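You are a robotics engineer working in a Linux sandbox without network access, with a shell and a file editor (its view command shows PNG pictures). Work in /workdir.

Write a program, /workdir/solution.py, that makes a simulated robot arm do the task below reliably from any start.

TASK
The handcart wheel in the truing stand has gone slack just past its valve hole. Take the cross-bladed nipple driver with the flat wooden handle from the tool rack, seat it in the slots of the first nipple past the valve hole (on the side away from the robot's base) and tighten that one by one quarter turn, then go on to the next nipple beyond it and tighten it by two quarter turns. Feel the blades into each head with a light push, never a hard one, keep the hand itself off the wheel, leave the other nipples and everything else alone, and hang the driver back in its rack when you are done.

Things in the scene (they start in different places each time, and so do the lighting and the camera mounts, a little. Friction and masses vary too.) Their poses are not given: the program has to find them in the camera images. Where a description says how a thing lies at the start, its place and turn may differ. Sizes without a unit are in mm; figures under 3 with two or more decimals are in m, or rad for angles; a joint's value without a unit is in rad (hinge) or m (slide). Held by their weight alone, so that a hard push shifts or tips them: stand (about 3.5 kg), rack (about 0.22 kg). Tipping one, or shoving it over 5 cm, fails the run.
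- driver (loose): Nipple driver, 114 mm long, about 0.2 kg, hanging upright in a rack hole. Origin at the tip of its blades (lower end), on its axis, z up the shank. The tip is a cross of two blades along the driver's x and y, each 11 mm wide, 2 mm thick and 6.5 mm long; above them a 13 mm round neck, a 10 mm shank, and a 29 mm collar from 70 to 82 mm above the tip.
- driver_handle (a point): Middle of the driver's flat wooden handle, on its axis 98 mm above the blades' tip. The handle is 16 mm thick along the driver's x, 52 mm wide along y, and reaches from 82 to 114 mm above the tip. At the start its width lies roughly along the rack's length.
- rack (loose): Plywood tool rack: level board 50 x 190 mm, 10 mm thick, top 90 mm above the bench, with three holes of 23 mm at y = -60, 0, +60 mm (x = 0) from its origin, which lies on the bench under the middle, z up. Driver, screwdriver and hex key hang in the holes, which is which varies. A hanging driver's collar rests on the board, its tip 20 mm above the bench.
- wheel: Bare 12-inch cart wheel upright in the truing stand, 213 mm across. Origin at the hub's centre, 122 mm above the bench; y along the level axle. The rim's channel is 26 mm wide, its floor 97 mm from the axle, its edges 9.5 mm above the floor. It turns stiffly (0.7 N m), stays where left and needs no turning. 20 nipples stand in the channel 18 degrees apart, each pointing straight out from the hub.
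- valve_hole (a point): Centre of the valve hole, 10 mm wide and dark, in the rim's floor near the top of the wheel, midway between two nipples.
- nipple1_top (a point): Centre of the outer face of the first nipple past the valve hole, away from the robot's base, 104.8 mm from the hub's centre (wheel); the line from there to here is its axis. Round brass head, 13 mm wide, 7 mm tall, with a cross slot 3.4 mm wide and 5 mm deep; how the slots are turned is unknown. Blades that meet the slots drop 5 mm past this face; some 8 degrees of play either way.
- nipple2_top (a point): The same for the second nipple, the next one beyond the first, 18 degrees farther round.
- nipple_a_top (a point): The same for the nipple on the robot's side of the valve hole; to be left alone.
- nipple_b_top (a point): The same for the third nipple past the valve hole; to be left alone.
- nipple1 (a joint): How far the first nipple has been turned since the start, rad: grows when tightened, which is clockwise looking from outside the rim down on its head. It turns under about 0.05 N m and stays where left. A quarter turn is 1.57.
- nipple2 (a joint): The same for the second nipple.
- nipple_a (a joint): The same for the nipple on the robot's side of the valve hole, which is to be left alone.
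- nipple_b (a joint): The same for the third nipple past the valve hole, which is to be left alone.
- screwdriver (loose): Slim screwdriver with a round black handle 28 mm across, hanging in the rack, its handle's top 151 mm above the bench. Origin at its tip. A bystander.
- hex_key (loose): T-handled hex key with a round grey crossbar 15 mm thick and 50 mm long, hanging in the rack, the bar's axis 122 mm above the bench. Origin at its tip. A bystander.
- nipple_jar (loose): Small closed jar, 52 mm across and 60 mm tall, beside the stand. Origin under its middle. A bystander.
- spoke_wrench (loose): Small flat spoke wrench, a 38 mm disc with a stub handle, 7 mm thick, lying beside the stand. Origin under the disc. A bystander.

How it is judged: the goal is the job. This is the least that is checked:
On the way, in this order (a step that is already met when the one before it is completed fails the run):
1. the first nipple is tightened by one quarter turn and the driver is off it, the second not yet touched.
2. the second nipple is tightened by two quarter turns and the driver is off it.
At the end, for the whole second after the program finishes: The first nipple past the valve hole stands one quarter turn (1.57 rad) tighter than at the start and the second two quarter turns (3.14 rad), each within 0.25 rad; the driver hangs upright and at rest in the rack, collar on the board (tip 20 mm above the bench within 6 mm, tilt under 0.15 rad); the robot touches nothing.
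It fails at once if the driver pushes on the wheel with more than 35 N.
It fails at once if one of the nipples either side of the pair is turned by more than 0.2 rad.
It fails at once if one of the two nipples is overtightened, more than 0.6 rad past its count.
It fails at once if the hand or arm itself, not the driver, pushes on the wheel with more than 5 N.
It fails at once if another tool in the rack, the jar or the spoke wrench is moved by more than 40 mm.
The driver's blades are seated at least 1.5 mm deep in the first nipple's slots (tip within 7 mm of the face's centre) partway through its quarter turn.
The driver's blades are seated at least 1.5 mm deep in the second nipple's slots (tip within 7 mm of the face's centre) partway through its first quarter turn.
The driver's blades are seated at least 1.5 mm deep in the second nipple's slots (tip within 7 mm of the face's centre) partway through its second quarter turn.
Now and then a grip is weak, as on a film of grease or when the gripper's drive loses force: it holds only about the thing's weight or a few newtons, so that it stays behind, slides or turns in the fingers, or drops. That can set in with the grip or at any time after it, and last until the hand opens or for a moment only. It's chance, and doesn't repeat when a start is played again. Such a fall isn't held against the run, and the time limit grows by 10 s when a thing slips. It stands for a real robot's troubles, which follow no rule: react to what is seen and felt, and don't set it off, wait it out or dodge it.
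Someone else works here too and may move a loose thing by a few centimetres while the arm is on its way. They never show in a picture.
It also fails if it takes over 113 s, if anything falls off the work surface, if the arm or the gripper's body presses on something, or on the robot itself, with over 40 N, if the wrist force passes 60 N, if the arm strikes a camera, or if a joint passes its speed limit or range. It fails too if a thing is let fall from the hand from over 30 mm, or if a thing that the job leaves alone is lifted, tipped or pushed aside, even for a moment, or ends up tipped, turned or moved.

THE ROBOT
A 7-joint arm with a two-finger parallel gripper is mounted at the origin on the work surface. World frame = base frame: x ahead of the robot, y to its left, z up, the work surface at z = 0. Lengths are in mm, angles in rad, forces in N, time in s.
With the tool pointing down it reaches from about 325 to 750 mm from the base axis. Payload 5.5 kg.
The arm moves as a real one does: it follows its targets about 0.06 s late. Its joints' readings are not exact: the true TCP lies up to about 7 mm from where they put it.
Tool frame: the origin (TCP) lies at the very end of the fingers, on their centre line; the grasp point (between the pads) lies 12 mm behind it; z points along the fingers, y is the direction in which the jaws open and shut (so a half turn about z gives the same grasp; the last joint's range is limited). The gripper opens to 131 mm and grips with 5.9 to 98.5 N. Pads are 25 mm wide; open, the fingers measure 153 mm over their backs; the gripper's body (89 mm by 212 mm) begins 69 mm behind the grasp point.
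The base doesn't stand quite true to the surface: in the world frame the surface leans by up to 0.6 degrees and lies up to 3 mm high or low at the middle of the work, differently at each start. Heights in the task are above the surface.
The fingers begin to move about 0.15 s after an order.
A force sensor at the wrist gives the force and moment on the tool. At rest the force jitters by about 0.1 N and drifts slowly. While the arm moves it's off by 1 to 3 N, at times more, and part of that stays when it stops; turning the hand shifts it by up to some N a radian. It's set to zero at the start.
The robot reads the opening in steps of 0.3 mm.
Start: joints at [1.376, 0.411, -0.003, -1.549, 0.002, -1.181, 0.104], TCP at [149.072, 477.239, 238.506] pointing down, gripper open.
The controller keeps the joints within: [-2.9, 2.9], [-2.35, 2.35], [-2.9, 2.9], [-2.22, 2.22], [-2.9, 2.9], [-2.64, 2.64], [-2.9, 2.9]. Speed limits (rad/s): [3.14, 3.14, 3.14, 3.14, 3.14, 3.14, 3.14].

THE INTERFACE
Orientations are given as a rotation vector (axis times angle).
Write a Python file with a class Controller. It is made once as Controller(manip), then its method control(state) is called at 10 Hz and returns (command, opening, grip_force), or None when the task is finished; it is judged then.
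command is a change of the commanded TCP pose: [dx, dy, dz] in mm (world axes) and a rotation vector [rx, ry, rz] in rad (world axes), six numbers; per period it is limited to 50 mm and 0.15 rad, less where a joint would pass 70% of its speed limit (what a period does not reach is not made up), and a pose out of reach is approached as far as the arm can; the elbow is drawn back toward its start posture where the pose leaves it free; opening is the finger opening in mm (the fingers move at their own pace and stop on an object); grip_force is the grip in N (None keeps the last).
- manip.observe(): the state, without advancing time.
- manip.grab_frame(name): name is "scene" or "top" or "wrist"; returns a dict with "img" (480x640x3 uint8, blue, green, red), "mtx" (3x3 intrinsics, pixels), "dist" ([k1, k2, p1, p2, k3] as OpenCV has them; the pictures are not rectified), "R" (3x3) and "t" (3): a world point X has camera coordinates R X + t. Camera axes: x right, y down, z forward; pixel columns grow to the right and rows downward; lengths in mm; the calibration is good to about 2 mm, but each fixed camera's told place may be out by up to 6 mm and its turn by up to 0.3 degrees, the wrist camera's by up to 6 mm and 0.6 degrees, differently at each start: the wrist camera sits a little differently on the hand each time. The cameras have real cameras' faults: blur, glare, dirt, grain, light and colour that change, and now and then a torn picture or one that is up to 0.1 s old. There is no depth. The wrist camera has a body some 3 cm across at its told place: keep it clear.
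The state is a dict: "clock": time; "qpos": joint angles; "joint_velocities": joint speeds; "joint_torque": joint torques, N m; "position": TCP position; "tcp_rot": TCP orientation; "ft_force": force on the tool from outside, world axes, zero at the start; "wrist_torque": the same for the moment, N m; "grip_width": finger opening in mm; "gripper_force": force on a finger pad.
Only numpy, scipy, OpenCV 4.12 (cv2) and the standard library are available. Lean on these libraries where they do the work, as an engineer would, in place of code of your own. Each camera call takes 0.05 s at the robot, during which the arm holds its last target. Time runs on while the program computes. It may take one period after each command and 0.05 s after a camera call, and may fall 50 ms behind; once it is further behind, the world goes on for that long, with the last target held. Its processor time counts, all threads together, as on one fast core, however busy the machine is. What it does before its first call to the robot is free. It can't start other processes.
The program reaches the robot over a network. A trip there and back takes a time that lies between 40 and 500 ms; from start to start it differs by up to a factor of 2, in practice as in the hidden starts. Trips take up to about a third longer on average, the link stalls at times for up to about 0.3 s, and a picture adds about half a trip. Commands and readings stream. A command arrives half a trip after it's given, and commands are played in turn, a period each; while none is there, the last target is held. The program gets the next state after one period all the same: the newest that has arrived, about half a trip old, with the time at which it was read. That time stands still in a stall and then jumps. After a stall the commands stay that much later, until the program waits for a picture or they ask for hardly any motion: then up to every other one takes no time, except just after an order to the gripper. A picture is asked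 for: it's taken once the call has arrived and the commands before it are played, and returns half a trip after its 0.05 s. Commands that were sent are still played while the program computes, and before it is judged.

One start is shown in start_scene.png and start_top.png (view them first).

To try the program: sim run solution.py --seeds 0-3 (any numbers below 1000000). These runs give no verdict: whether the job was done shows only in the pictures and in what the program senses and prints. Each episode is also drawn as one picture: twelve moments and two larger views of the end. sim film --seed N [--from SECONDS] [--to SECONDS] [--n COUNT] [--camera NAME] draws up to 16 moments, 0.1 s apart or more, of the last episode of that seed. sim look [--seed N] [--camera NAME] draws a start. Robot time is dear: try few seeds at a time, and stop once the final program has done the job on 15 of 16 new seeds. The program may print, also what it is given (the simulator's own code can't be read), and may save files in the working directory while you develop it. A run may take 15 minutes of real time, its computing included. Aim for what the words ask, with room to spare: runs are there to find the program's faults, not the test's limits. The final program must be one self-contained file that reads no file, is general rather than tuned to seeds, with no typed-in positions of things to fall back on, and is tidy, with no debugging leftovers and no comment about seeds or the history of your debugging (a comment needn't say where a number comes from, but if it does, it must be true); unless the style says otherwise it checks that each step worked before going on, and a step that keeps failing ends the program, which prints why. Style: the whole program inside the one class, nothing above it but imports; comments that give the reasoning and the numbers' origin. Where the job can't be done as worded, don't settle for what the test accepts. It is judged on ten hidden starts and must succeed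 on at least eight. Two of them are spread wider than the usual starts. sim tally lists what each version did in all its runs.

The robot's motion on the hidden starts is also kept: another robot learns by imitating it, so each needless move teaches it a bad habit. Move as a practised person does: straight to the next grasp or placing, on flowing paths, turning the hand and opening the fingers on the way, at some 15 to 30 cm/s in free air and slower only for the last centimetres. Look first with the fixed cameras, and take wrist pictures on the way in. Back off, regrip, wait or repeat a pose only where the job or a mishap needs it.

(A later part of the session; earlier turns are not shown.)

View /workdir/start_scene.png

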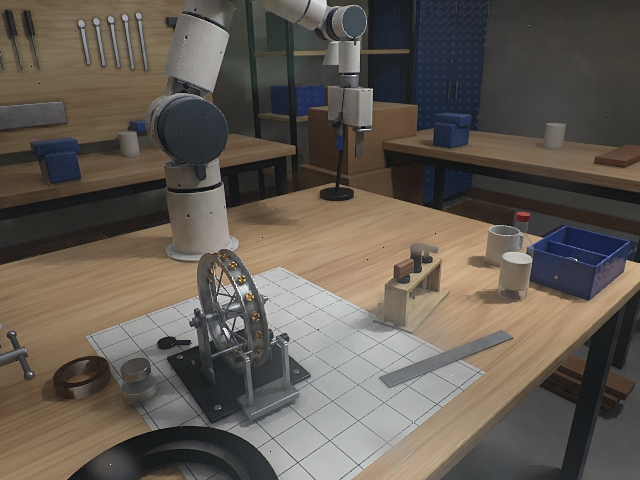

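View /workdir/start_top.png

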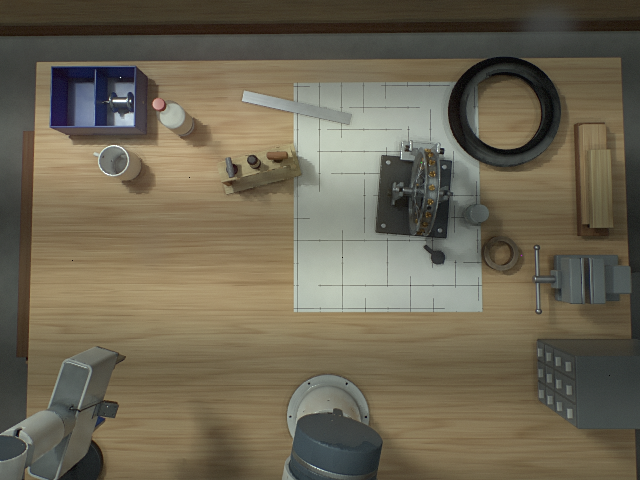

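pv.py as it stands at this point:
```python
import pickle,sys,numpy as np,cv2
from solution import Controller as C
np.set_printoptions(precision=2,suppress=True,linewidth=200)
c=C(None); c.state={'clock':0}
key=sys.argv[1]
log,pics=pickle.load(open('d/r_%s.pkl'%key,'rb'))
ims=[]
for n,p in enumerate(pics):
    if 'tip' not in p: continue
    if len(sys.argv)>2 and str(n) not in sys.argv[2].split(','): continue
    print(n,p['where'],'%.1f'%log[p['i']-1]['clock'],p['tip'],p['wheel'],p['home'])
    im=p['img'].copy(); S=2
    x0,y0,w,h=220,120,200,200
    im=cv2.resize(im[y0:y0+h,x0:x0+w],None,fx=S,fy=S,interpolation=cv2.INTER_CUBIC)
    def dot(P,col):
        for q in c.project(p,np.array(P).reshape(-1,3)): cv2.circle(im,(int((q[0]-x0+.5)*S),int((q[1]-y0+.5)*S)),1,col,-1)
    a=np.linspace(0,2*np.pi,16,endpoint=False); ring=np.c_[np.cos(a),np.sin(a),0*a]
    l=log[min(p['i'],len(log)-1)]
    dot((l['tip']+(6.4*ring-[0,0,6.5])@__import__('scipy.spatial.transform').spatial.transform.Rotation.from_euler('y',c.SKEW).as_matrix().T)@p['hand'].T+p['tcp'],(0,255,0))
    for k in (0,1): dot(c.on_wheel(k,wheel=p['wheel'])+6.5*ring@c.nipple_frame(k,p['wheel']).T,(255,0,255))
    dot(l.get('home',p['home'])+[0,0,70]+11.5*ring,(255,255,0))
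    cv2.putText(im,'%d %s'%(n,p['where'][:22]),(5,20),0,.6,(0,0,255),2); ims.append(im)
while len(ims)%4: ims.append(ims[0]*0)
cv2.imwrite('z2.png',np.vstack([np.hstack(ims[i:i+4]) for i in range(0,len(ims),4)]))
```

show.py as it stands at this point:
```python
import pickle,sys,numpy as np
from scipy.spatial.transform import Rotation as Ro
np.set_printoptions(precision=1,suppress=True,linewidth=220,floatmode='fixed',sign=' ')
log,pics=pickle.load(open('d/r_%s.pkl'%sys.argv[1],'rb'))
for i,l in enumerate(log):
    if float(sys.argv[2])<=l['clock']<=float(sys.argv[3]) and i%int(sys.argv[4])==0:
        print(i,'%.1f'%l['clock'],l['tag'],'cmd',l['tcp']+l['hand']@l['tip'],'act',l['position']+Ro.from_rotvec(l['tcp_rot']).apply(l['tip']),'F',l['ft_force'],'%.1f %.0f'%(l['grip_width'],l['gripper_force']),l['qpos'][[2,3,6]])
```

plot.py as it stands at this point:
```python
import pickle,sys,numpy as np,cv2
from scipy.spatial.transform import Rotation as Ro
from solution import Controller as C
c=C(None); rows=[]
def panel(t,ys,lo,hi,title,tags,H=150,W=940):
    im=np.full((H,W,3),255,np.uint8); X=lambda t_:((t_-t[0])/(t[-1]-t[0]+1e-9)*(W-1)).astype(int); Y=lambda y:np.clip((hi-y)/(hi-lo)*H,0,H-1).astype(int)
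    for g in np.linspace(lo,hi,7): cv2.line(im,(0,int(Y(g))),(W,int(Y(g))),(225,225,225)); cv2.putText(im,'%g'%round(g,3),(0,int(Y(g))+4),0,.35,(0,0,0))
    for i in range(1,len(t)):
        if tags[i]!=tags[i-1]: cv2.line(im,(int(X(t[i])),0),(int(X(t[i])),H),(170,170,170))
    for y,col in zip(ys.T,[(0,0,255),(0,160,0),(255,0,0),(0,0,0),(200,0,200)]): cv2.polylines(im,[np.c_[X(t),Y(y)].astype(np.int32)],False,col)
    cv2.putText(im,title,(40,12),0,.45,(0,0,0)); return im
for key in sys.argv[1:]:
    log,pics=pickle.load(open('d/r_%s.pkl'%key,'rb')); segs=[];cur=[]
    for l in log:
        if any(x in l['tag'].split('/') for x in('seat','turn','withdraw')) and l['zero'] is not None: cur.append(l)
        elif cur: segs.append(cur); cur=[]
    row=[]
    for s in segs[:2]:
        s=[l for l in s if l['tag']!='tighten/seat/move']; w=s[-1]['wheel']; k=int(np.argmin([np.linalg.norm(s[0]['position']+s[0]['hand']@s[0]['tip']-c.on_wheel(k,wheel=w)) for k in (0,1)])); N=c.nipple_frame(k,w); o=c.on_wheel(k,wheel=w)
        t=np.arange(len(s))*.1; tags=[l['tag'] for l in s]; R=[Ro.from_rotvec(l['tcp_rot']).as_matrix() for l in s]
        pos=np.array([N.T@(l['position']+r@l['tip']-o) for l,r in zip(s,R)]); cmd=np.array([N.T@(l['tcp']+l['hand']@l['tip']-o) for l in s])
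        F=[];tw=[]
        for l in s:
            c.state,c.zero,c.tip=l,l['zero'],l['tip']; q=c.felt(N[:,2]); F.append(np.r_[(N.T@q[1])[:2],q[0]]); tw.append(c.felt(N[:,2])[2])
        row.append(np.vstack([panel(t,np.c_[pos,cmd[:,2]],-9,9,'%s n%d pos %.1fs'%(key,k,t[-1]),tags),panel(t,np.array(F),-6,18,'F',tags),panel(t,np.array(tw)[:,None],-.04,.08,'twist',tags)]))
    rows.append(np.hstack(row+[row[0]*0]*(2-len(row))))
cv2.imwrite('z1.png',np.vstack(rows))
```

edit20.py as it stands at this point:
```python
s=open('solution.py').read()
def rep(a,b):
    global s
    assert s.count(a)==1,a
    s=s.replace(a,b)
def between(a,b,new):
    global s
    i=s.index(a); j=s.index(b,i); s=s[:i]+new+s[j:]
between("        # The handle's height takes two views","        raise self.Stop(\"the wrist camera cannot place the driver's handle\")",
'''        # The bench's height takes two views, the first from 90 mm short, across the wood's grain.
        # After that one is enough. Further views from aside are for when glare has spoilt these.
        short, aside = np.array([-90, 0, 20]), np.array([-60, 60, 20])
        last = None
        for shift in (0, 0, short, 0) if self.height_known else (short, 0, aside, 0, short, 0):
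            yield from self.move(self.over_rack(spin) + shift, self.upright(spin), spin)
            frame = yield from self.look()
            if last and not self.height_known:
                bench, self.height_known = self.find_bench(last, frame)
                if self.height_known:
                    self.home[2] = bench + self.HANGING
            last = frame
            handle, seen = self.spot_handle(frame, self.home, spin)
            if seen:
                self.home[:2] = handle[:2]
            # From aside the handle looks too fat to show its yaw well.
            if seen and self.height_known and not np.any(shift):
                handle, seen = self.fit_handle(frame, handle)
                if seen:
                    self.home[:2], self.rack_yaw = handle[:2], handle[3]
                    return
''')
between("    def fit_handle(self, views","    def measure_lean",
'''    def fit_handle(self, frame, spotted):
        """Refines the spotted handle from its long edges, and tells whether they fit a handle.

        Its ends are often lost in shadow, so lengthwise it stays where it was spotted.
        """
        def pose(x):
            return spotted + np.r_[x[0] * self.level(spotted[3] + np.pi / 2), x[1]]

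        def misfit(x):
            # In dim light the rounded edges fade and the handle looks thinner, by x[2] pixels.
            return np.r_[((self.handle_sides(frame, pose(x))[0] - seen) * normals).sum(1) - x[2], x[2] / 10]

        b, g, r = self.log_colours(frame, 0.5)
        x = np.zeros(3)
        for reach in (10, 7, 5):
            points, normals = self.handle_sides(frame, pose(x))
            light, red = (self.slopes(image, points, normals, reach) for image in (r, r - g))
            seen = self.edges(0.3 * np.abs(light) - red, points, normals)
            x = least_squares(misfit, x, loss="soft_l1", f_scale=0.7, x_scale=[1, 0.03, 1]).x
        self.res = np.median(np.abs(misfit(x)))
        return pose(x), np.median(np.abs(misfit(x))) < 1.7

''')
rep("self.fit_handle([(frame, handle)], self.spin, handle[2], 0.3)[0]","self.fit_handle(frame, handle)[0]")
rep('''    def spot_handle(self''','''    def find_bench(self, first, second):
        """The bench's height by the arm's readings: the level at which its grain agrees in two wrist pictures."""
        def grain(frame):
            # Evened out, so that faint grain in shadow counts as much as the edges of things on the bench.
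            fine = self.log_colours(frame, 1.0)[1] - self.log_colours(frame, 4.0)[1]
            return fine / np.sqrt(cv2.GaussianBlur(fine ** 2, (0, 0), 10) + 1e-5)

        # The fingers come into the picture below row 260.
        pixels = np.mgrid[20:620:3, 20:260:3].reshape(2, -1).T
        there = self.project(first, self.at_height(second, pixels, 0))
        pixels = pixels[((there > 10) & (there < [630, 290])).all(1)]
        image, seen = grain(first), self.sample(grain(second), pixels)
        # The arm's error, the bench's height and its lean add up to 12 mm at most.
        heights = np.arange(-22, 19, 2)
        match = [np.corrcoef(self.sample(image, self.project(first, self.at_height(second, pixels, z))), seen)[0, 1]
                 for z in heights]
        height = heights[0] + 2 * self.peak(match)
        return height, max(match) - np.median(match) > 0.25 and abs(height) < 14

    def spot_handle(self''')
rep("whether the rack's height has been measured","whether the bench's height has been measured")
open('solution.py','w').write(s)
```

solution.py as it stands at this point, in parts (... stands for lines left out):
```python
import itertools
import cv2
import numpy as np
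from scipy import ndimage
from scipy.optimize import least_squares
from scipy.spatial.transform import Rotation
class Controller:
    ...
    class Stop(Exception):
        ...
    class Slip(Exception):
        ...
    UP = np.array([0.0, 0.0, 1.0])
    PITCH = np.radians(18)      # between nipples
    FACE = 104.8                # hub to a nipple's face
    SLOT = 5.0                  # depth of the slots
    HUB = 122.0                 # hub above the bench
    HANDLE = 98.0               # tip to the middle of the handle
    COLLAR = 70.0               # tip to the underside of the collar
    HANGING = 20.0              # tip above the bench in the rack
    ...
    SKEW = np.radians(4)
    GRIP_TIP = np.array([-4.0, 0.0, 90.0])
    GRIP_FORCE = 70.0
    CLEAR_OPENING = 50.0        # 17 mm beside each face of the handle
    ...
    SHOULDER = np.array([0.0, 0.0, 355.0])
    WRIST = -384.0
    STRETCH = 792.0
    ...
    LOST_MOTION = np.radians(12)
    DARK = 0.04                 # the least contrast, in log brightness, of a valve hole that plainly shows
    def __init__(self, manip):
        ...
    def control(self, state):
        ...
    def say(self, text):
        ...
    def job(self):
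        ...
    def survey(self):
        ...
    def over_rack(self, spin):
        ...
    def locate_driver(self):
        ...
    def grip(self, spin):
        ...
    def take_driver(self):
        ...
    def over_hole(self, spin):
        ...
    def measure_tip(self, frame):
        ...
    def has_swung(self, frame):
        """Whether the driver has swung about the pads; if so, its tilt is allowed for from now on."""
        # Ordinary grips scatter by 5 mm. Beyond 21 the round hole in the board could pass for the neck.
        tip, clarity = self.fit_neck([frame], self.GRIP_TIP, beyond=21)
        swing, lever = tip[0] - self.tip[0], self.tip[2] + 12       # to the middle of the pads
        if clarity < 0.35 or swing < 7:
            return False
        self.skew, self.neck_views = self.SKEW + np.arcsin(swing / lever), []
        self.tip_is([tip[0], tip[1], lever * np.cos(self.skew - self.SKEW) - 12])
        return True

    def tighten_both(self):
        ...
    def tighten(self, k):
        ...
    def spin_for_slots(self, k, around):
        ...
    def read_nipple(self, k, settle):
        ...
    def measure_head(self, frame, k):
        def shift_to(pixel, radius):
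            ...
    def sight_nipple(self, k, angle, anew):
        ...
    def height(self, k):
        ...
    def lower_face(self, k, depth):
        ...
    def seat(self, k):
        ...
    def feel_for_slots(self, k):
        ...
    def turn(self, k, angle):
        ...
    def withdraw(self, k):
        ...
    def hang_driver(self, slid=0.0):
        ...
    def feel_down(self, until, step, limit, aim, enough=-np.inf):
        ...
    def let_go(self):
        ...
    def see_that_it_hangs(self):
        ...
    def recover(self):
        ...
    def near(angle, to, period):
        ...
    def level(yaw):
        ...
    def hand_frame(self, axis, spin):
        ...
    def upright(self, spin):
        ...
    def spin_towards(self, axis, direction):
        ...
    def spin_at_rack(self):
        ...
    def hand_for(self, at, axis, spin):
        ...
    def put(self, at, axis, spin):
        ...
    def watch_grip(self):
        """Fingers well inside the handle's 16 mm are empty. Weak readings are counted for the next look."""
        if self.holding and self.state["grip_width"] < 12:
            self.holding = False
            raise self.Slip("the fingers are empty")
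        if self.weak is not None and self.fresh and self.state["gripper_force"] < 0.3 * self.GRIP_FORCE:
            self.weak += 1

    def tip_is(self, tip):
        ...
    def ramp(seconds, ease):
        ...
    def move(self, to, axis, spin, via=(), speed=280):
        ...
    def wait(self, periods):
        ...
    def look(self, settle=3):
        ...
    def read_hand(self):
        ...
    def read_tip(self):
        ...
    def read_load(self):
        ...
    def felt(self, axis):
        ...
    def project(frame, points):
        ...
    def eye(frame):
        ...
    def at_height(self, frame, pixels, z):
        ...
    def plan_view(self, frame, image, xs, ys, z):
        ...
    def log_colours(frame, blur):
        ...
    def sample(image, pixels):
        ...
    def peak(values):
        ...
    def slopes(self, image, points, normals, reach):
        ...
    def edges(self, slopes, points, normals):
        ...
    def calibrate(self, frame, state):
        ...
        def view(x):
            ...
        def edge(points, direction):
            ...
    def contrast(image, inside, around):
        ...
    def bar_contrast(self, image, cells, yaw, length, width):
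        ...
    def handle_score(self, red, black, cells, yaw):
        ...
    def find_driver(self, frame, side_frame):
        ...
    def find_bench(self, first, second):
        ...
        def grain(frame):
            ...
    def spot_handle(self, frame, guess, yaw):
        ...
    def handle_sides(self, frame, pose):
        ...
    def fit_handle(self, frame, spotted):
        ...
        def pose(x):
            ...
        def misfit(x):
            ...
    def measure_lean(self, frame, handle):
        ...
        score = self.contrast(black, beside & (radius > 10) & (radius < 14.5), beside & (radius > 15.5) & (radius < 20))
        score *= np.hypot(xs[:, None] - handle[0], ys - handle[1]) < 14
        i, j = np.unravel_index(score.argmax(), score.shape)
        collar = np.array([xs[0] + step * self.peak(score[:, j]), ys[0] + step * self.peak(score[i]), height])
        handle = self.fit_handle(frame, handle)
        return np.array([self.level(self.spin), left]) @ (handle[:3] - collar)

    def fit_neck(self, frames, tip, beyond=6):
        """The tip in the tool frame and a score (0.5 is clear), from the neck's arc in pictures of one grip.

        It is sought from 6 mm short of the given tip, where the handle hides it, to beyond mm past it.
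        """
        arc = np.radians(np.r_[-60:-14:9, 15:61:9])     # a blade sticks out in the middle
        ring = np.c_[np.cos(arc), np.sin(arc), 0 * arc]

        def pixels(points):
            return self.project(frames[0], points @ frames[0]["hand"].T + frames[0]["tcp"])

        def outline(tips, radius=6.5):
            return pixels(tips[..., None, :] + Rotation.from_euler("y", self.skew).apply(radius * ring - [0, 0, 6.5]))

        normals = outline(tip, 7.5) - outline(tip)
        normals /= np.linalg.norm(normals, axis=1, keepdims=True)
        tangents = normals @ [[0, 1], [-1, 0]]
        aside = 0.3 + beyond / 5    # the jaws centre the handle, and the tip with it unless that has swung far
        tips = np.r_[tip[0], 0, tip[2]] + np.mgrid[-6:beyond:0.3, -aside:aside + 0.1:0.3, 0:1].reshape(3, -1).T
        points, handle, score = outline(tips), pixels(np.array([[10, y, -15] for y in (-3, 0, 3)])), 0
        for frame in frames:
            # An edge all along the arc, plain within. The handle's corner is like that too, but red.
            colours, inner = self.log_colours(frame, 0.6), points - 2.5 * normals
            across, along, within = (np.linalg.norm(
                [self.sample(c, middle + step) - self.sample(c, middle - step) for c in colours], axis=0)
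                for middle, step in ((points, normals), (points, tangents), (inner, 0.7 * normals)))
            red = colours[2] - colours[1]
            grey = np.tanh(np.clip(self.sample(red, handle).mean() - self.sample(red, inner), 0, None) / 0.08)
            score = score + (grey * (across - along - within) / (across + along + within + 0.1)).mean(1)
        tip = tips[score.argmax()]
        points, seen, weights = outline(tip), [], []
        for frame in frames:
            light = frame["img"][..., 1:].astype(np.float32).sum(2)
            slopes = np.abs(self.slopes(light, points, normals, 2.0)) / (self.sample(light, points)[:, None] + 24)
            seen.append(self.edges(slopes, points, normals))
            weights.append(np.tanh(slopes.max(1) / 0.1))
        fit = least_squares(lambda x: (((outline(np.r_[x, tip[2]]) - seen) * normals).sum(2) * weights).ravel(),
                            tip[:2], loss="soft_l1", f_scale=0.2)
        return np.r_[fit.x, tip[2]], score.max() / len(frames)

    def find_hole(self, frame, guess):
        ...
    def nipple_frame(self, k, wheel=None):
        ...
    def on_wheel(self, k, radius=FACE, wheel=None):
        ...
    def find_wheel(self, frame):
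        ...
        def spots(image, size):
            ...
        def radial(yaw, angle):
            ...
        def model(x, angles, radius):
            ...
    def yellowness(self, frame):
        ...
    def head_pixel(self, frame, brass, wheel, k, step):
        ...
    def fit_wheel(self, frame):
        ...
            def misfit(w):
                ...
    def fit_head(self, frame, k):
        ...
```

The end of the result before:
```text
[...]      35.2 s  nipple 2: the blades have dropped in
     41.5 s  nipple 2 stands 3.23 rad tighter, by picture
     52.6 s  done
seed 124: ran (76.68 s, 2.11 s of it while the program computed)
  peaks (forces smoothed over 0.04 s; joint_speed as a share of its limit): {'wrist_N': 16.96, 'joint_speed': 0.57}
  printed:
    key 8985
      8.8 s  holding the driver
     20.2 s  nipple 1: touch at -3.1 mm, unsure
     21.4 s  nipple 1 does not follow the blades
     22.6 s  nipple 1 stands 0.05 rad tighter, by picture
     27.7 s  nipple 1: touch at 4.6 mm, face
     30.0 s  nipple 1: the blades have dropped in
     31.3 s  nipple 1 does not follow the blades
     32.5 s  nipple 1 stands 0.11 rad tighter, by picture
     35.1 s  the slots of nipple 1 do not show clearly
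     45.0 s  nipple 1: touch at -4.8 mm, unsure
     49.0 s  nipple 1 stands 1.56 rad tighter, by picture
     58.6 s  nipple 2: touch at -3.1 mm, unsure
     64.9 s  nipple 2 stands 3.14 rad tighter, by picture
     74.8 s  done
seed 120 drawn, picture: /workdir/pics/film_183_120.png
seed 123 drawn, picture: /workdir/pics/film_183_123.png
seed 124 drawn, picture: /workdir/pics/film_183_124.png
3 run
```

```bash
cd /workdir && sed -i "s/('seat','turn','withdraw')/('seat','turn','withdraw','feel_for_slots')/" plot.py && python3 plot.py 8985 3374; python3 pv.py 8985 5,6,7,8,9,10,11,12,13,14,15,16
```

View /workdir/z1.png

View /workdir/z2.png

```text
5 take_driver/look/look/wait 8.7 [-3.41  0.   90.99] [609.16 -94.93 122.     0.55  -0.01] [501.7  133.53  17.89]
6 look/look/wait 11.0 [-3.41  0.   90.99] [609.16 -94.93 122.     0.55  -0.01] [501.7  133.53  17.89]
7 tighten/sight_nipple/read_nipple/look/look/wait 13.0 [-3.41  0.   90.99] [598.9  -97.48 118.59   0.56   0.02] [501.7  133.53  17.89]
8 tighten/sight_nipple/read_nipple/look/look/wait 13.8 [-3.41  0.   90.99] [598.9  -97.48 118.59   0.56   0.02] [501.7  133.53  17.89]
9 tighten/read_nipple/look/look/wait 22.5 [-3.41  0.   90.99] [598.72 -98.19 115.48   0.56   0.02] [501.7  133.53  17.89]
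10 tighten/sight_nipple/read_nipple/look/look/wait 24.4 [-3.41  0.   90.99] [599.48 -98.12 115.47   0.56   0.02] [501.7  133.53  17.89]
11 tighten/sight_nipple/read_nipple/look/look/wait 25.1 [-3.41  0.   90.99] [599.48 -98.12 115.47   0.56   0.02] [501.7  133.53  17.89]
12 tighten/read_nipple/look/look/wait 32.4 [-3.41  0.   90.99] [598.58 -96.66 120.34   0.56   0.02] [501.7  133.53  17.89]
13 tighten/sight_nipple/read_nipple/look/look/wait 34.3 [ 3.4  -0.93 90.99] [600.02 -97.43 120.33   0.56   0.02] [501.7  133.53  17.89]
14 tighten/sight_nipple/read_nipple/look/look/wait 35.0 [ 3.4  -0.93 90.99] [600.02 -97.43 120.33   0.56   0.02] [501.7  133.53  17.89]
15 tighten/sight_nipple/read_nipple/look/look/wait 37.6 [ 3.4  -0.93 90.99] [600.02 -97.43 120.33   0.56   0.02] [501.7  133.53  17.89]
16 tighten/read_nipple/look/look/wait 48.9 [ 4.24 -0.49 90.99] [600.53 -99.71 120.51   0.56   0.02] [501.7  133.53  17.89]
```

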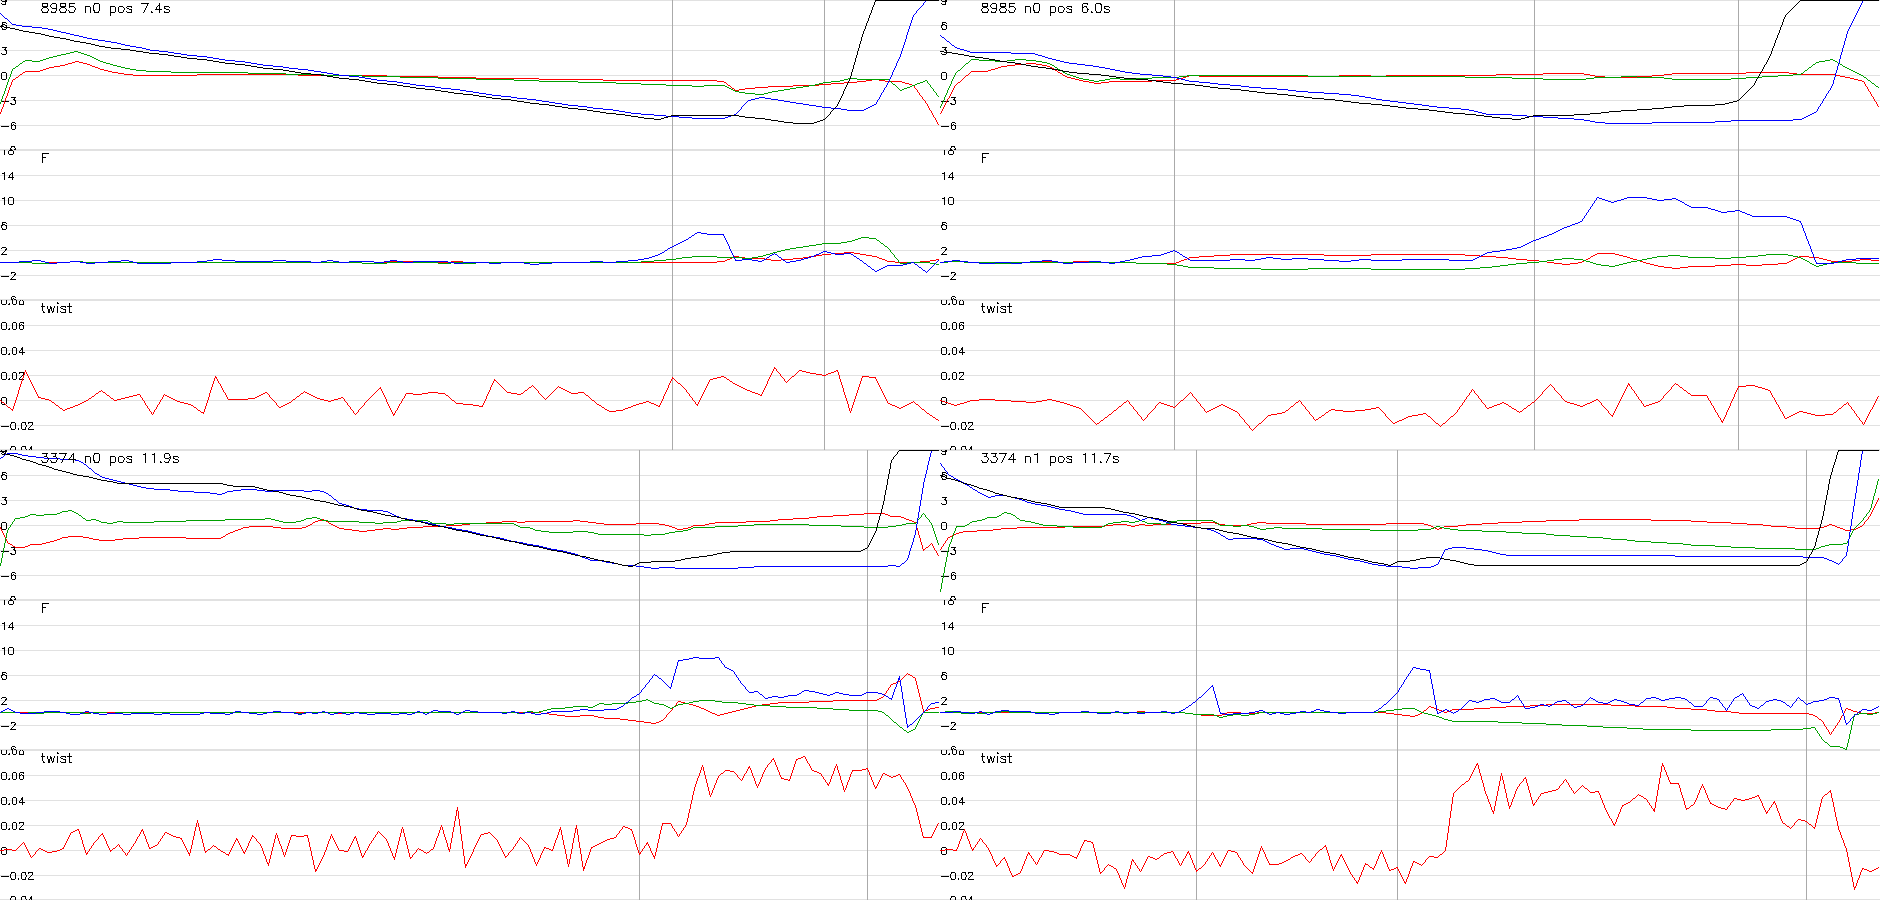

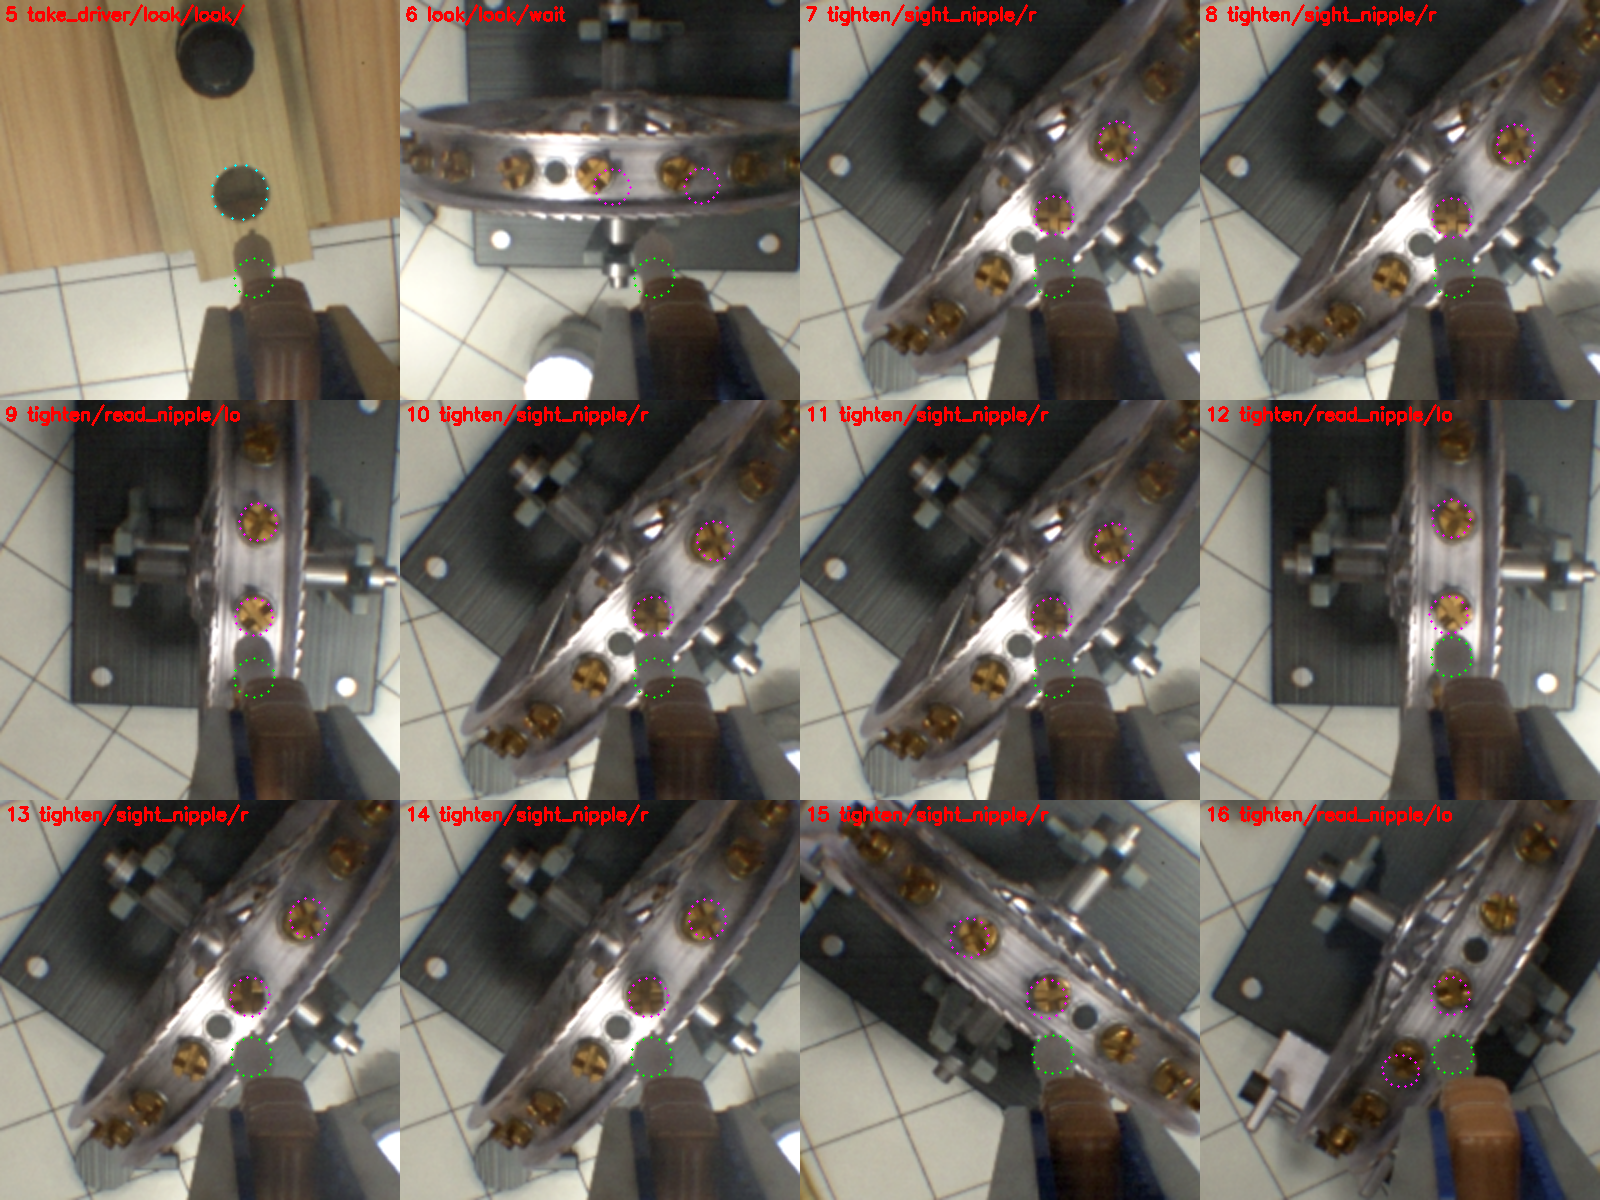

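```bash
cd /workdir && cat > t28.py <<'E'
import pickle,glob,os,sys,numpy as np
from solution import Controller as C
for f in sorted(glob.glob('d/r_*.pkl'),key=os.path.getmtime):
    log,pics=pickle.load(open(f,'rb'))
    P=[p for p in pics if 'tip' in p and 'locate' not in p['where'] and 'hangs' not in p['where'] and 'let_go' not in p['where']]
    if not P: continue
    c=C(None); s=f[4:-4].rjust(5)+' %5.1f|'%P[-1]['tip'][0]
    for p in P[:9]:
        t,sc=c.fit_neck([p],np.r_[-4,0,p['tip'][2]],beyond=float(sys.argv[1])); s+=' %s %5.1f %4.1f %.2f |'%(p['where'][0].upper() if 'tighten' not in p['where'] else 'n',t[0],t[1],sc)
    print(s)
E
python3 t28.py 21; python3 show.py 8985 5.6 8.6 1
```

```text
 2550  -3.4| T  15.1  1.5 0.00 | T  17.0 -5.3 0.02 | T  -3.4 -0.9 0.59 | L  -3.0 -1.0 0.38 | n  -3.3 -0.6 0.29 | n  -3.2 -0.8 0.36 | n  -3.3 -1.0 0.27 | n  -3.8 -1.2 0.12 | H  -3.5 -0.8 0.62 |
 9442  -4.0| T -10.0 -0.7 0.00 | T  17.2 -5.2 0.06 | T  -4.1  0.2 0.57 | L   3.1 -2.1 0.28 | n  -3.9  0.1 0.25 | n  -3.7  0.2 0.53 | n  -3.4 -0.1 0.38 | n  -3.7  0.2 0.31 | H  -4.1  0.1 0.57 |
 3971  -2.6| T  -1.0 -0.4 0.01 | T  17.5 -5.1 0.10 | T  -2.7 -0.0 0.44 | L  -2.5 -0.4 0.22 | n  -3.0  0.2 0.30 | n  -2.3  0.1 0.32 | n   6.8  5.2 0.27 | n  -2.7 -0.1 0.26 | H  -2.7  0.0 0.28 |
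 6844  -1.0| T   9.0  2.9 0.00 | T  16.7 -5.1 0.08 | T  -1.1 -0.3 0.20 | T  -1.1 -0.3 0.22 | L   3.4  3.3 0.23 | n  -3.5  3.4 0.20 | n  -3.9  2.7 0.22 | n   9.8  0.4 0.07 | n  -0.3 -0.7 0.18 |
  100  -5.1| T   7.3 -2.6 0.01 | T  14.3 -4.5 0.04 | T  -5.2 -0.4 0.54 | L  -4.6 -0.3 0.36 | n  -0.8  0.2 0.11 | n  -4.7 -0.1 0.24 | n  -5.0 -0.4 0.42 | n  -4.4  0.1 0.28 | H  -5.2 -0.2 0.55 |
 6168  -0.2| T  -1.2 -4.5 0.08 | T  -9.4 -4.6 0.00 | T  -0.3 -0.5 0.58 | L  -0.3 -0.5 0.43 | n  -0.2 -0.5 0.35 | n  -0.1 -0.2 0.33 | n  -0.2 -0.6 0.35 | n  -0.1 -0.3 0.57 | H  -0.2 -0.3 0.43 |
  408  -4.2| T -10.1 -4.4 0.00 | T  -0.2 -4.1 0.00 | T  -4.3 -0.5 0.57 | L  -3.8 -0.7 0.42 | n  -3.9 -0.2 0.29 | n  15.7 -1.6 0.25 | n  -3.8 -0.7 0.53 | n  -4.1 -0.5 0.23 | H  -4.3 -0.5 0.58 |
 8044  -1.1| T  -1.2 -0.1 0.53 | L  -0.8 -0.2 0.47 | n  -1.2 -0.4 0.14 | n  -0.6  0.3 0.23 | n  -1.1 -0.0 0.21 | n  -4.8  4.9 0.23 | H  -1.2 -0.1 0.46 |
 2359  -4.2| T  -4.3 -0.3 0.43 | L  -4.2 -0.4 0.21 | n  -4.0 -0.5 0.34 | n  -3.7  1.0 0.30 | n  14.9 -2.5 0.10 | n  -4.3  0.0 0.13 | H   9.7  1.3 0.13 |
 2641  -3.2| T  -3.2 -0.4 0.54 | L  -2.8 -0.4 0.60 | n  -2.8 -0.4 0.29 | n  15.8 -1.8 0.29 | n  -2.6 -0.3 0.43 | n  -2.6 -0.6 0.28 | H  -3.2 -0.4 0.58 |
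  543   0.7| T   0.5 -0.0 0.46 | L   0.9  2.9 0.22 | n   1.3  1.1 0.11 | n  -3.4  4.2 0.23 | n   4.1 -3.9 0.09 | n   1.3  2.3 0.16 | H   0.5  0.1 0.41 |
 3343  -1.2| T  -1.3 -0.5 0.48 | L  -0.8 -0.5 0.46 | n  -1.1 -0.3 0.20 | n  -0.6 -0.6 0.21 | n  -1.1 -0.5 0.36 | n  -1.0 -0.4 0.31 | H  -1.3 -0.5 0.55 | H   5.2 -0.6 0.56 |
 4926  -5.6| T  -6.0 -0.1 0.60 | L  -5.6 -0.5 0.44 | n  14.1 -1.5 0.36 | n  -5.8 -0.2 0.25 | n  -5.7 -0.1 0.36 | n  16.1  1.6 0.30 | H  -6.0 -0.0 0.59 |
  437  -8.6| T  -9.1  0.0 0.59 | L  -8.7  0.0 0.41 | n  10.0 -0.9 0.37 | n   9.9 -1.5 0.19 | n   9.0 -3.2 0.25 | n  -8.5 -0.2 0.22 | H  -9.1  0.1 0.61 |
 7553  -4.6| T  -5.4 -0.3 0.20 | L  -4.7  0.1 0.44 | n  -4.9 -0.3 0.34 | n  -4.6 -0.2 0.34 | n  16.7 -3.4 0.38 | n  -4.4  0.2 0.50 | H  -5.1 -0.2 0.53 |
 2805  -4.0| T  -4.6 -0.4 0.62 | L  -3.8 -0.6 0.26 | n  15.2 -4.6 0.21 | n  -4.2 -0.5 0.35 | n  -3.9 -0.7 0.37 | n  -9.6  3.9 0.24 | H  -4.6 -0.4 0.61 |
 6842  -5.9| T  -6.4 -0.2 0.58 | L  -5.9 -0.4 0.26 | n  -1.0 -3.8 0.28 | n  -5.8 -0.3 0.22 | n   3.8  3.6 0.19 | n  12.3 -1.6 0.22 | H  -6.4 -0.2 0.58 |
 6391  -2.8| T  -3.2 -0.4 0.56 | L  -2.9 -0.3 0.63 | n   4.7  3.3 0.21 | n   4.0  0.4 0.19 | n  -2.9 -0.2 0.39 | n  -1.6 -1.9 0.31 | H  -3.2 -0.4 0.58 |
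 9352  -2.7| T  -1.1  0.1 0.59 | L  -5.5  4.5 0.27 | n  -5.7  4.5 0.28 | n  -1.0 -0.1 0.30 | n  -5.5  4.8 0.28 | R  -1.1  0.2 0.56 | T  -2.8  0.0 0.56 | L  -2.5 -0.3 0.31 | n  -8.1  4.5 0.31 |
 7864  -3.4| T  -3.6 -0.1 0.38 | L  -3.3 -0.2 0.53 | n  -5.9  3.9 0.23 | n  -3.2 -0.1 0.33 | n  -6.4  2.9 0.16 | n  -5.5  4.4 0.31 | H  -3.7  0.0 0.35 |
  420  -6.3| T  -6.8  0.1 0.04 | L  -6.2 -0.1 0.15 | n  -6.5 -0.0 0.09 | n  -6.3  0.1 0.40 | n  12.3 -1.3 0.16 | n   3.3  3.1 0.32 | H  -6.5  0.2 0.54 |
 5446  -9.2| T  -9.1 -0.4 0.60 | L  -0.1 -3.1 0.19 | n  -8.2 -1.1 0.20 | n  10.2 -1.5 0.24 | n  -9.2 -0.3 0.63 | n  10.3  2.1 0.27 | H  -9.1 -0.2 0.43 |
 7590  -5.8| T  -6.0 -1.2 0.51 | L  15.2  1.3 0.25 | n  -6.1 -1.0 0.47 | n  -5.7 -1.1 0.43 | n  -5.8 -0.9 0.45 | n  -5.7 -1.0 0.35 | H  -6.1 -1.0 0.52 |
  665  -6.5| T  -6.8  0.1 0.56 | L  -6.3  0.1 0.50 | n  -6.6 -0.0 0.35 | n   0.3 -5.1 0.21 | n  -6.6 -0.1 0.44 | n  13.2 -1.7 0.36 | H  -6.7  0.2 0.59 |
 4265  -7.2| T  -7.5 -0.6 0.56 | L   5.0  4.2 0.29 | n  -8.0 -0.7 0.32 | n  -7.8 -0.9 0.27 | n  -6.7  0.4 0.25 | n  13.7 -2.6 0.28 | n  -7.1 -0.5 0.40 | H  -7.6 -0.4 0.53 |
 6030  -8.5| T  -8.8 -0.4 0.55 | L  -8.0 -0.7 0.24 | n  10.3 -2.2 0.27 | n  -8.5 -0.2 0.47 | n   3.2  4.2 0.27 | n  -8.6 -0.4 0.60 | H  -8.7 -0.3 0.53 |
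 5365  -2.5| T  -2.7 -0.8 0.56 | L  -2.6 -0.8 0.28 | n  -4.9  0.4 0.16 | n  -2.2 -0.2 0.32 | n  -1.9 -0.4 0.27 | n  -2.4 -0.7 0.30 | H  -2.6 -0.8 0.57 |
 2401  -5.0| T  -4.9 -0.9 0.53 | L  -4.3 -0.7 0.46 | n  14.5 -0.5 0.23 | n  -5.5 -1.2 0.30 | n  -5.2 -0.4 0.29 | n  -4.8 -0.3 0.12 | H  -4.8 -0.7 0.51 |
 3374  -1.8| T  -2.0 -0.4 0.56 | L  -1.6 -0.4 0.35 | n   7.2  3.9 0.24 | n   7.4 -4.8 0.33 | n  -0.4  1.8 0.12 | n  -2.1 -0.1 0.34 | H  -1.9 -0.3 0.55 |
 8985   4.4| T   4.4 -0.5 0.20 | L   4.9 -0.3 0.37 | n   4.1 -0.3 0.23 | n   4.3 -0.3 0.18 | n   4.2 -0.6 0.50 | n   4.1 -0.4 0.29 | n   4.2 -0.2 0.28 | n   4.4 -0.7 0.56 | n   4.0 -0.4 0.29 |
37 5.7 take_driver/grip/move cmd [ 501.4  123.5   77.6] act [ 500.6  114.8   99.1] F [ 0.0 -0.5 -0.6] 50.1 0 [-0.1 -1.5 -1.2]
38 5.8 take_driver/grip/move cmd [ 501.5  127.4   65.5] act [ 500.4  116.1   98.1] F [-0.1  0.3  0.4] 50.1 0 [-0.1 -1.5 -1.2]
39 5.9 take_driver/grip/move cmd [ 501.6  130.5   52.1] act [ 503.2  117.5   95.3] F [ 1.4 -0.3  1.5] 50.1 0 [-0.1 -1.5 -1.2]
40 6.0 take_driver/grip/move cmd [ 501.7  132.4   39.5] act [ 502.9  120.6   85.4] F [-0.6  0.4 -0.4] 50.1 0 [-0.1 -1.6 -1.1]
41 6.1 take_driver/grip/move cmd [ 501.7  133.2   29.4] act [ 502.6  124.5   73.6] F [-1.9  0.8 -0.1] 50.1 0 [-0.1 -1.6 -1.1]
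42 6.2 take_driver/grip/move cmd [ 501.7  133.5   22.5] act [ 502.0  129.7   58.2] F [ 0.5 -0.4 -0.1] 50.1 0 [-0.1 -1.6 -1.1]
43 6.3 take_driver/grip/move cmd [ 501.7  133.5   18.9] act [ 501.0  133.6   44.3] F [-0.2  1.5 -0.8] 50.1 0 [-0.1 -1.6 -1.1]
44 6.4 take_driver/grip/move cmd [ 501.7  133.5   17.9] act [ 500.6  135.4   33.8] F [-0.0  1.0 -0.8] 50.1 0 [-0.1 -1.6 -1.0]
45 6.5 take_driver/grip/wait cmd [ 501.7  133.5   17.9] act [ 500.5  136.0   25.7] F [ 0.1  0.0 -0.9] 50.1 0 [-0.1 -1.6 -1.0]
46 6.6 take_driver/grip/wait cmd [ 501.7  133.5   17.9] act [ 500.9  135.0   21.3] F [ 0.2  0.0 -0.7] 50.1 0 [-0.1 -1.6 -1.0]
47 6.7 take_driver/grip/wait cmd [ 501.7  133.5   17.9] act [ 501.0  135.3   20.1] F [ 0.0  0.2 -0.2] 50.1 0 [-0.1 -1.6 -1.0]
48 6.8 take_driver/grip/wait cmd [ 501.7  133.5   17.9] act [ 501.0  135.1   20.1] F [ 0.1  0.0  0.3] 50.1 0 [-0.1 -1.6 -1.0]
49 6.9 take_driver/grip/wait cmd [ 501.7  133.5   17.9] act [ 500.5  134.2   19.8] F [-0.1  0.3  0.4] 50.1 0 [-0.1 -1.6 -1.0]
50 7.0 take_driver/grip/wait cmd [ 501.7  133.5   17.9] act [ 500.6  132.5   19.6] F [ 0.0  0.1  0.1] 42.0 0 [-0.1 -1.6 -1.0]
51 7.1 take_driver/grip/wait cmd [ 501.7  133.5   17.9] act [ 500.6  132.9   19.0] F [-0.6 -0.0  0.9] 18.8 2 [-0.1 -1.6 -1.0]
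52 7.2 take_driver/move cmd [ 501.8  134.0   18.3] act [ 500.8  133.7   17.9] F [-0.4  0.5  4.3] 15.7 70 [-0.1 -1.6 -1.0]
53 7.3 take_driver/move cmd [ 501.8  134.0   23.3] act [ 500.8  133.7   17.9] F [-0.6  0.5  5.0] 15.7 70 [-0.1 -1.6 -1.0]
54 7.4 take_driver/move cmd [ 501.8  134.0   33.0] act [ 500.8  133.7   17.9] F [-0.1  0.5  3.8] 15.7 70 [-0.1 -1.6 -1.0]
55 7.5 take_driver/move cmd [ 501.8  133.9   47.3] act [ 500.9  134.2   18.4] F [-0.8 -0.5 -2.8] 15.7 70 [-0.1 -1.6 -1.0]
56 7.6 take_driver/move cmd [ 501.7  133.9   65.2] act [ 500.2  134.1   21.3] F [-0.4  0.5 -2.2] 15.7 70 [-0.1 -1.6 -1.0]
57 7.7 take_driver/move cmd [ 501.7  133.8   84.5] act [ 497.4  132.6   29.8] F [-1.2  0.0 -3.4] 15.7 70 [-0.1 -1.6 -1.0]
58 7.8 take_driver/move cmd [ 501.7  133.6  103.8] act [ 499.7  133.5   44.2] F [ 0.9 -0.2 -2.8] 15.7 70 [-0.1 -1.6 -1.0]
59 7.8 take_driver/move cmd [ 501.7  133.4  123.1] act [ 500.0  133.6   56.9] F [ 0.7  1.1 -3.4] 15.7 70 [-0.1 -1.6 -1.0]
60 8.0 take_driver/move cmd [ 501.6  133.0  141.0] act [ 500.2  133.5   79.1] F [-0.2 -1.1 -2.1] 15.7 70 [-0.0 -1.5 -1.0]
61 8.1 take_driver/move cmd [ 501.5  132.2  155.3] act [ 500.4  133.4  100.5] F [-0.7  0.6 -1.2] 16.0 25 [-0.0 -1.5 -1.0]
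62 8.2 take_driver/move cmd [ 501.3  130.5  164.8] act [ 500.3  133.2  119.8] F [-0.1  0.3 -2.3] 15.7 70 [-0.0 -1.5 -1.0]
63 8.3 take_driver/move cmd [ 500.8  127.0  167.9] act [ 500.5  132.9  136.9] F [ 1.5 -0.0 -3.2] 15.7 70 [-0.0 -1.5 -1.0]
64 8.4 take_driver/move cmd [ 500.6  125.6  167.9] act [ 500.7  132.3  154.1] F [ 0.6  0.9 -1.7] 15.7 70 [-0.0 -1.4 -1.0]
65 8.5 take_driver/look/look/wait cmd [ 500.6  125.6  167.9] act [ 500.8  131.1  165.2] F [ 1.7  1.2 -2.2] 15.7 70 [-0.0 -1.4 -1.0]
66 8.6 take_driver/look/look/wait cmd [ 500.6  125.6  167.9] act [ 500.9  128.6  170.1] F [ 0.7  0.9 -1.4] 15.7 70 [-0.0 -1.4 -1.0]
```

```bash
cd /workdir && cat > edit25.py <<'E'
exec(open('edit20.py').read().split('between("        # The handle')[0])
rep('''    def fit_neck(self, frames, tip, beyond=6):''','''    def fit_neck(self, frames, tip, beyond=12, aside=1.5):''')
rep('''        It is sought from 6 mm short of the given tip, where the handle hides it, to beyond mm past it.
''','''        It is sought from 6 mm short of the given tip, where the handle hides it, to beyond mm past it
        (a sighted nipple, as round as the neck, is 18 mm past it), and only a little to either side,
        because the jaws centre the handle.
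''')
rep("        aside = 0.3 + beyond / 5    # the jaws centre the handle, and the tip with it unless that has swung far\n","")
rep("self.GRIP_TIP, beyond=21)","self.GRIP_TIP, beyond=21, aside=4.5)")
rep('self.state["gripper_force"] < 0.3 * self.GRIP_FORCE','self.state["gripper_force"] < 0.6 * self.GRIP_FORCE')
open('solution.py','w').write(s)
E
cp solution.py v8.py; python3 edit25.py; cat > t29.py <<'E'
import pickle,glob,os,sys,time,numpy as np
from solution import Controller as C
for f in sorted(glob.glob('d/r_*.pkl'),key=os.path.getmtime):
    log,pics=pickle.load(open(f,'rb'))
    P=[p for p in pics if 'tip' in p and 'locate' not in p['where'] and 'hangs' not in p['where'] and 'let_go' not in p['where']]
    G=[l['gripper_force'] for l in log if 'tighten' in l['tag'] or l['tag'] in('move','take_driver/move','hang_driver/move','hang_driver/feel_down')]
    T=[i for i,p in enumerate(P) if p['where'].startswith('take')]
    if not T: continue
    P=P[T[-1]:]
    c=C(None); c.state={'clock':0}; c.tcp=np.zeros(3); c.hand=np.eye(3); c.tip=P[0]['tip'].copy(); msgs=[]; c.say=msgs.append
    s=f[4:-4].rjust(5)+' grip %s |'%np.round(np.sort(G)[:2]); tm=0
    for p in P[:9]:
        n=len(msgs); t=time.time()
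        if p['where'].startswith('look/'): c.neck_views.append(p)
        else: c.measure_tip(p)
        tm=max(tm,time.time()-t)
        s+=' %s%5.1f %4.1f%s|'%(p['where'][0].upper() if 'tighten' not in p['where'] else 'n',c.tip[0],c.tip[1],'!' if len(msgs)>n else ' ')
    print(s,'%.2f'%tm)
E
python3 t29.py
```

```text
 2550 grip [0. 0.] | T -3.4 -0.9 | L -3.4 -0.9 | n -3.2 -0.9 | n -3.2 -0.9 | n -3.2 -0.9 | n -3.2 -1.0 | H -3.4 -0.9 | H -3.5 -0.9 | 0.08
 9442 grip [0. 0.] | T -4.0  0.2 | L -4.0  0.2 | n -4.0  0.0 | n -3.9  0.1 | n -3.8  0.1 | n -3.7  0.1 | H -3.8  0.1 | H -3.8  0.1 | 0.08
 3971 grip [0. 0.] | T -2.7 -0.0 | L -2.7 -0.0 | n -2.7 -0.0 | n -2.5 -0.0 | n -2.5  0.1 | n -2.6  0.1 | H -2.5  0.1 | H -2.5  0.1 | 0.07
 6844 grip [0. 0.] | T -4.9  0.0 | L -4.9  0.0 | n -1.0 -0.5 | n -1.0 -0.5 | n -0.9 -0.5 | n -0.9 -0.5 | H -0.9 -0.5 | H -0.9 -0.5 | 0.07
  100 grip [0. 0.] | T -5.2 -0.4 | L -5.2 -0.4 | n -5.1 -0.5 | n -4.9 -0.4 | n -4.9 -0.4 | n -4.7 -0.3 | H -4.9 -0.3 | H -4.9 -0.3 | 0.07
 6168 grip [0. 0.] | T -0.3 -0.4 | L -0.3 -0.4 | n -0.4 -0.5 | n -0.2 -0.4 | n -0.2 -0.4 | n -0.2 -0.4 | H -0.1 -0.4 | H -0.1 -0.3 | 0.07
  408 grip [0. 0.] | T -4.3 -0.5 | L -4.3 -0.5 | n -4.1 -0.5 | n -4.0 -0.5 | n -4.0 -0.6 | n -3.9 -0.6 | H -4.1 -0.6 | H -4.1 -0.5 | 0.07
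 8044 grip [0. 0.] | T -1.2 -0.1 | L -1.2 -0.1 | n -1.0 -0.3 | n -0.9 -0.2 | n -1.0 -0.2 | n -0.9 -0.3 | H -1.1 -0.3 | 0.07
 2359 grip [0. 0.] | T -4.3 -0.3 | L -4.3 -0.3 | n -4.1 -0.4 | n -4.1 -0.3 | n -4.1 -0.3 | n -4.0 -0.2 | H -4.0 -0.2 | 0.07
 2641 grip [0. 0.] | T -3.2 -0.4 | L -3.2 -0.4 | n -3.0 -0.4 | n -3.0 -0.4 | n -2.9 -0.4 | n -2.8 -0.4 | H -3.0 -0.4 | 0.07
  543 grip [0. 0.] | T  0.5 -0.0 | L  0.5 -0.0 | n  0.6 -0.1 | n  0.7 -0.2 | n  0.6 -0.2 | n  0.6 -0.2 | H  0.6 -0.2 | 0.07
 3343 grip [0. 0.] | T -1.3 -0.5 | L -1.3 -0.5 | n -1.1 -0.5 | n -0.9 -0.5 | n -1.0 -0.5 | n -0.9 -0.5 | H -1.1 -0.4 | H  5.2 -0.6!| 0.08
 4926 grip [0. 0.] | T -6.0 -0.1 | L -6.0 -0.1 | n -5.8 -0.1 | n -5.8 -0.1 | n -5.7 -0.1 | n -5.6 -0.0 | H -5.7  0.1 | 0.07
  437 grip [0. 0.] | T -9.1  0.0 | L -9.1  0.0 | n -8.9  0.0 | n -8.8  0.0 | n -8.8 -0.0 | n -8.6 -0.1 | H -8.8 -0.0 | 0.08
 7553 grip [0. 0.] | T -4.3 -0.0 | L -4.3 -0.0 | n -4.9 -0.2 | n -4.9 -0.2 | n -4.8 -0.1 | n -4.6 -0.1 | H -4.8 -0.2 | 0.08
 2805 grip [0. 0.] | T -4.6 -0.4 | L -4.6 -0.4 | n -4.4 -0.4 | n -4.3 -0.4 | n -4.3 -0.4 | n -4.0 -0.6 | H -4.2 -0.5 | 0.08
 6842 grip [0. 0.] | T -6.4 -0.2 | L -6.4 -0.2 | n -6.2 -0.4 | n -6.2 -0.4 | n -6.1 -0.3 | n -5.9 -0.2 | H -6.2 -0.2 | 0.08
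 6391 grip [0. 0.] | T -3.2 -0.4 | L -3.2 -0.4 | n -3.0 -0.3 | n -3.0 -0.3 | n -2.9 -0.3 | n -2.8 -0.3 | H -3.0 -0.3 | 0.08
 9352 grip [0. 0.] | T -2.8  0.0 | L -2.8  0.0 | n -2.7 -0.1 | H -2.7 -0.2 | 0.06
 7864 grip [0. 0.] | T -3.6 -0.1 | L -3.6 -0.1 | n -3.5 -0.2 | n -3.5 -0.2 | n -3.4 -0.2 | n -3.4 -0.1 | H -3.5 -0.1 | 0.07
  420 grip [70. 70.] | T -5.1  0.0 | L -5.1  0.0 | n -5.1  0.0 | n -6.4  0.0 | n -6.4  0.1 | n -6.3  0.1 | H -6.4  0.1 | 0.08
 5446 grip [70. 70.] | T -9.1 -0.4 | L -9.1 -0.4 | n -9.1 -0.5 | n -9.0 -0.4 | n -9.1 -0.4 | n -9.2 -0.4 | H -9.1 -0.3 | 0.08
 7590 grip [67. 70.] | T -6.0 -1.2 | L -6.0 -1.2 | n -6.0 -1.1 | n -5.9 -1.1 | n -5.9 -1.1 | n -5.8 -1.1 | H -5.9 -1.0 | 0.08
  665 grip [70. 70.] | T -6.8  0.1 | L -6.8  0.1 | n -6.6  0.0 | n -6.6 -0.0 | n -6.6 -0.0 | n -6.5  0.0 | H -6.6  0.0 | 0.07
 4265 grip [70. 70.] | T -7.5 -0.6 | L -7.5 -0.6 | n -7.5 -0.6 | n -7.6 -0.6 | n -7.5 -0.6 | n -7.6 -0.7 | n -7.6 -0.6 | H -7.4 -0.5 | 0.07
 6030 grip [70. 70.] | T -8.8 -0.4 | L -8.8 -0.4 | n -8.7 -0.3 | n -8.6 -0.3 | n -8.6 -0.3 | n -8.5 -0.3 | H -8.6 -0.3 | 0.08
 5365 grip [70. 70.] | T -2.6 -0.7 | L -2.6 -0.7 | n -2.8 -0.8 | n -2.7 -0.7 | n -2.6 -0.7 | n -2.5 -0.7 | H -2.5 -0.7 | 0.08
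 2401 grip [70. 70.] | T -4.9 -0.9 | L -4.9 -0.9 | n -4.7 -0.9 | n -4.9 -1.0 | n -5.0 -0.9 | n -5.0 -0.8 | H -5.1 -0.7 | 0.08
 3374 grip [65. 70.] | T -2.0 -0.4 | L -2.0 -0.4 | n -1.8 -0.4 | n -1.9 -0.4 | n -1.9 -0.4 | n -1.8 -0.3 | H -1.8 -0.3 | 0.08
 8985 grip [25. 70.] | T -3.4  0.0 | L -3.4  0.0 | n  4.3 -0.5 | n  4.3 -0.4 | n  4.2 -0.5 | n  4.1 -0.4 | n  4.1 -0.4 | n  4.2 -0.5 | n  4.1 -0.4 | 0.08
```

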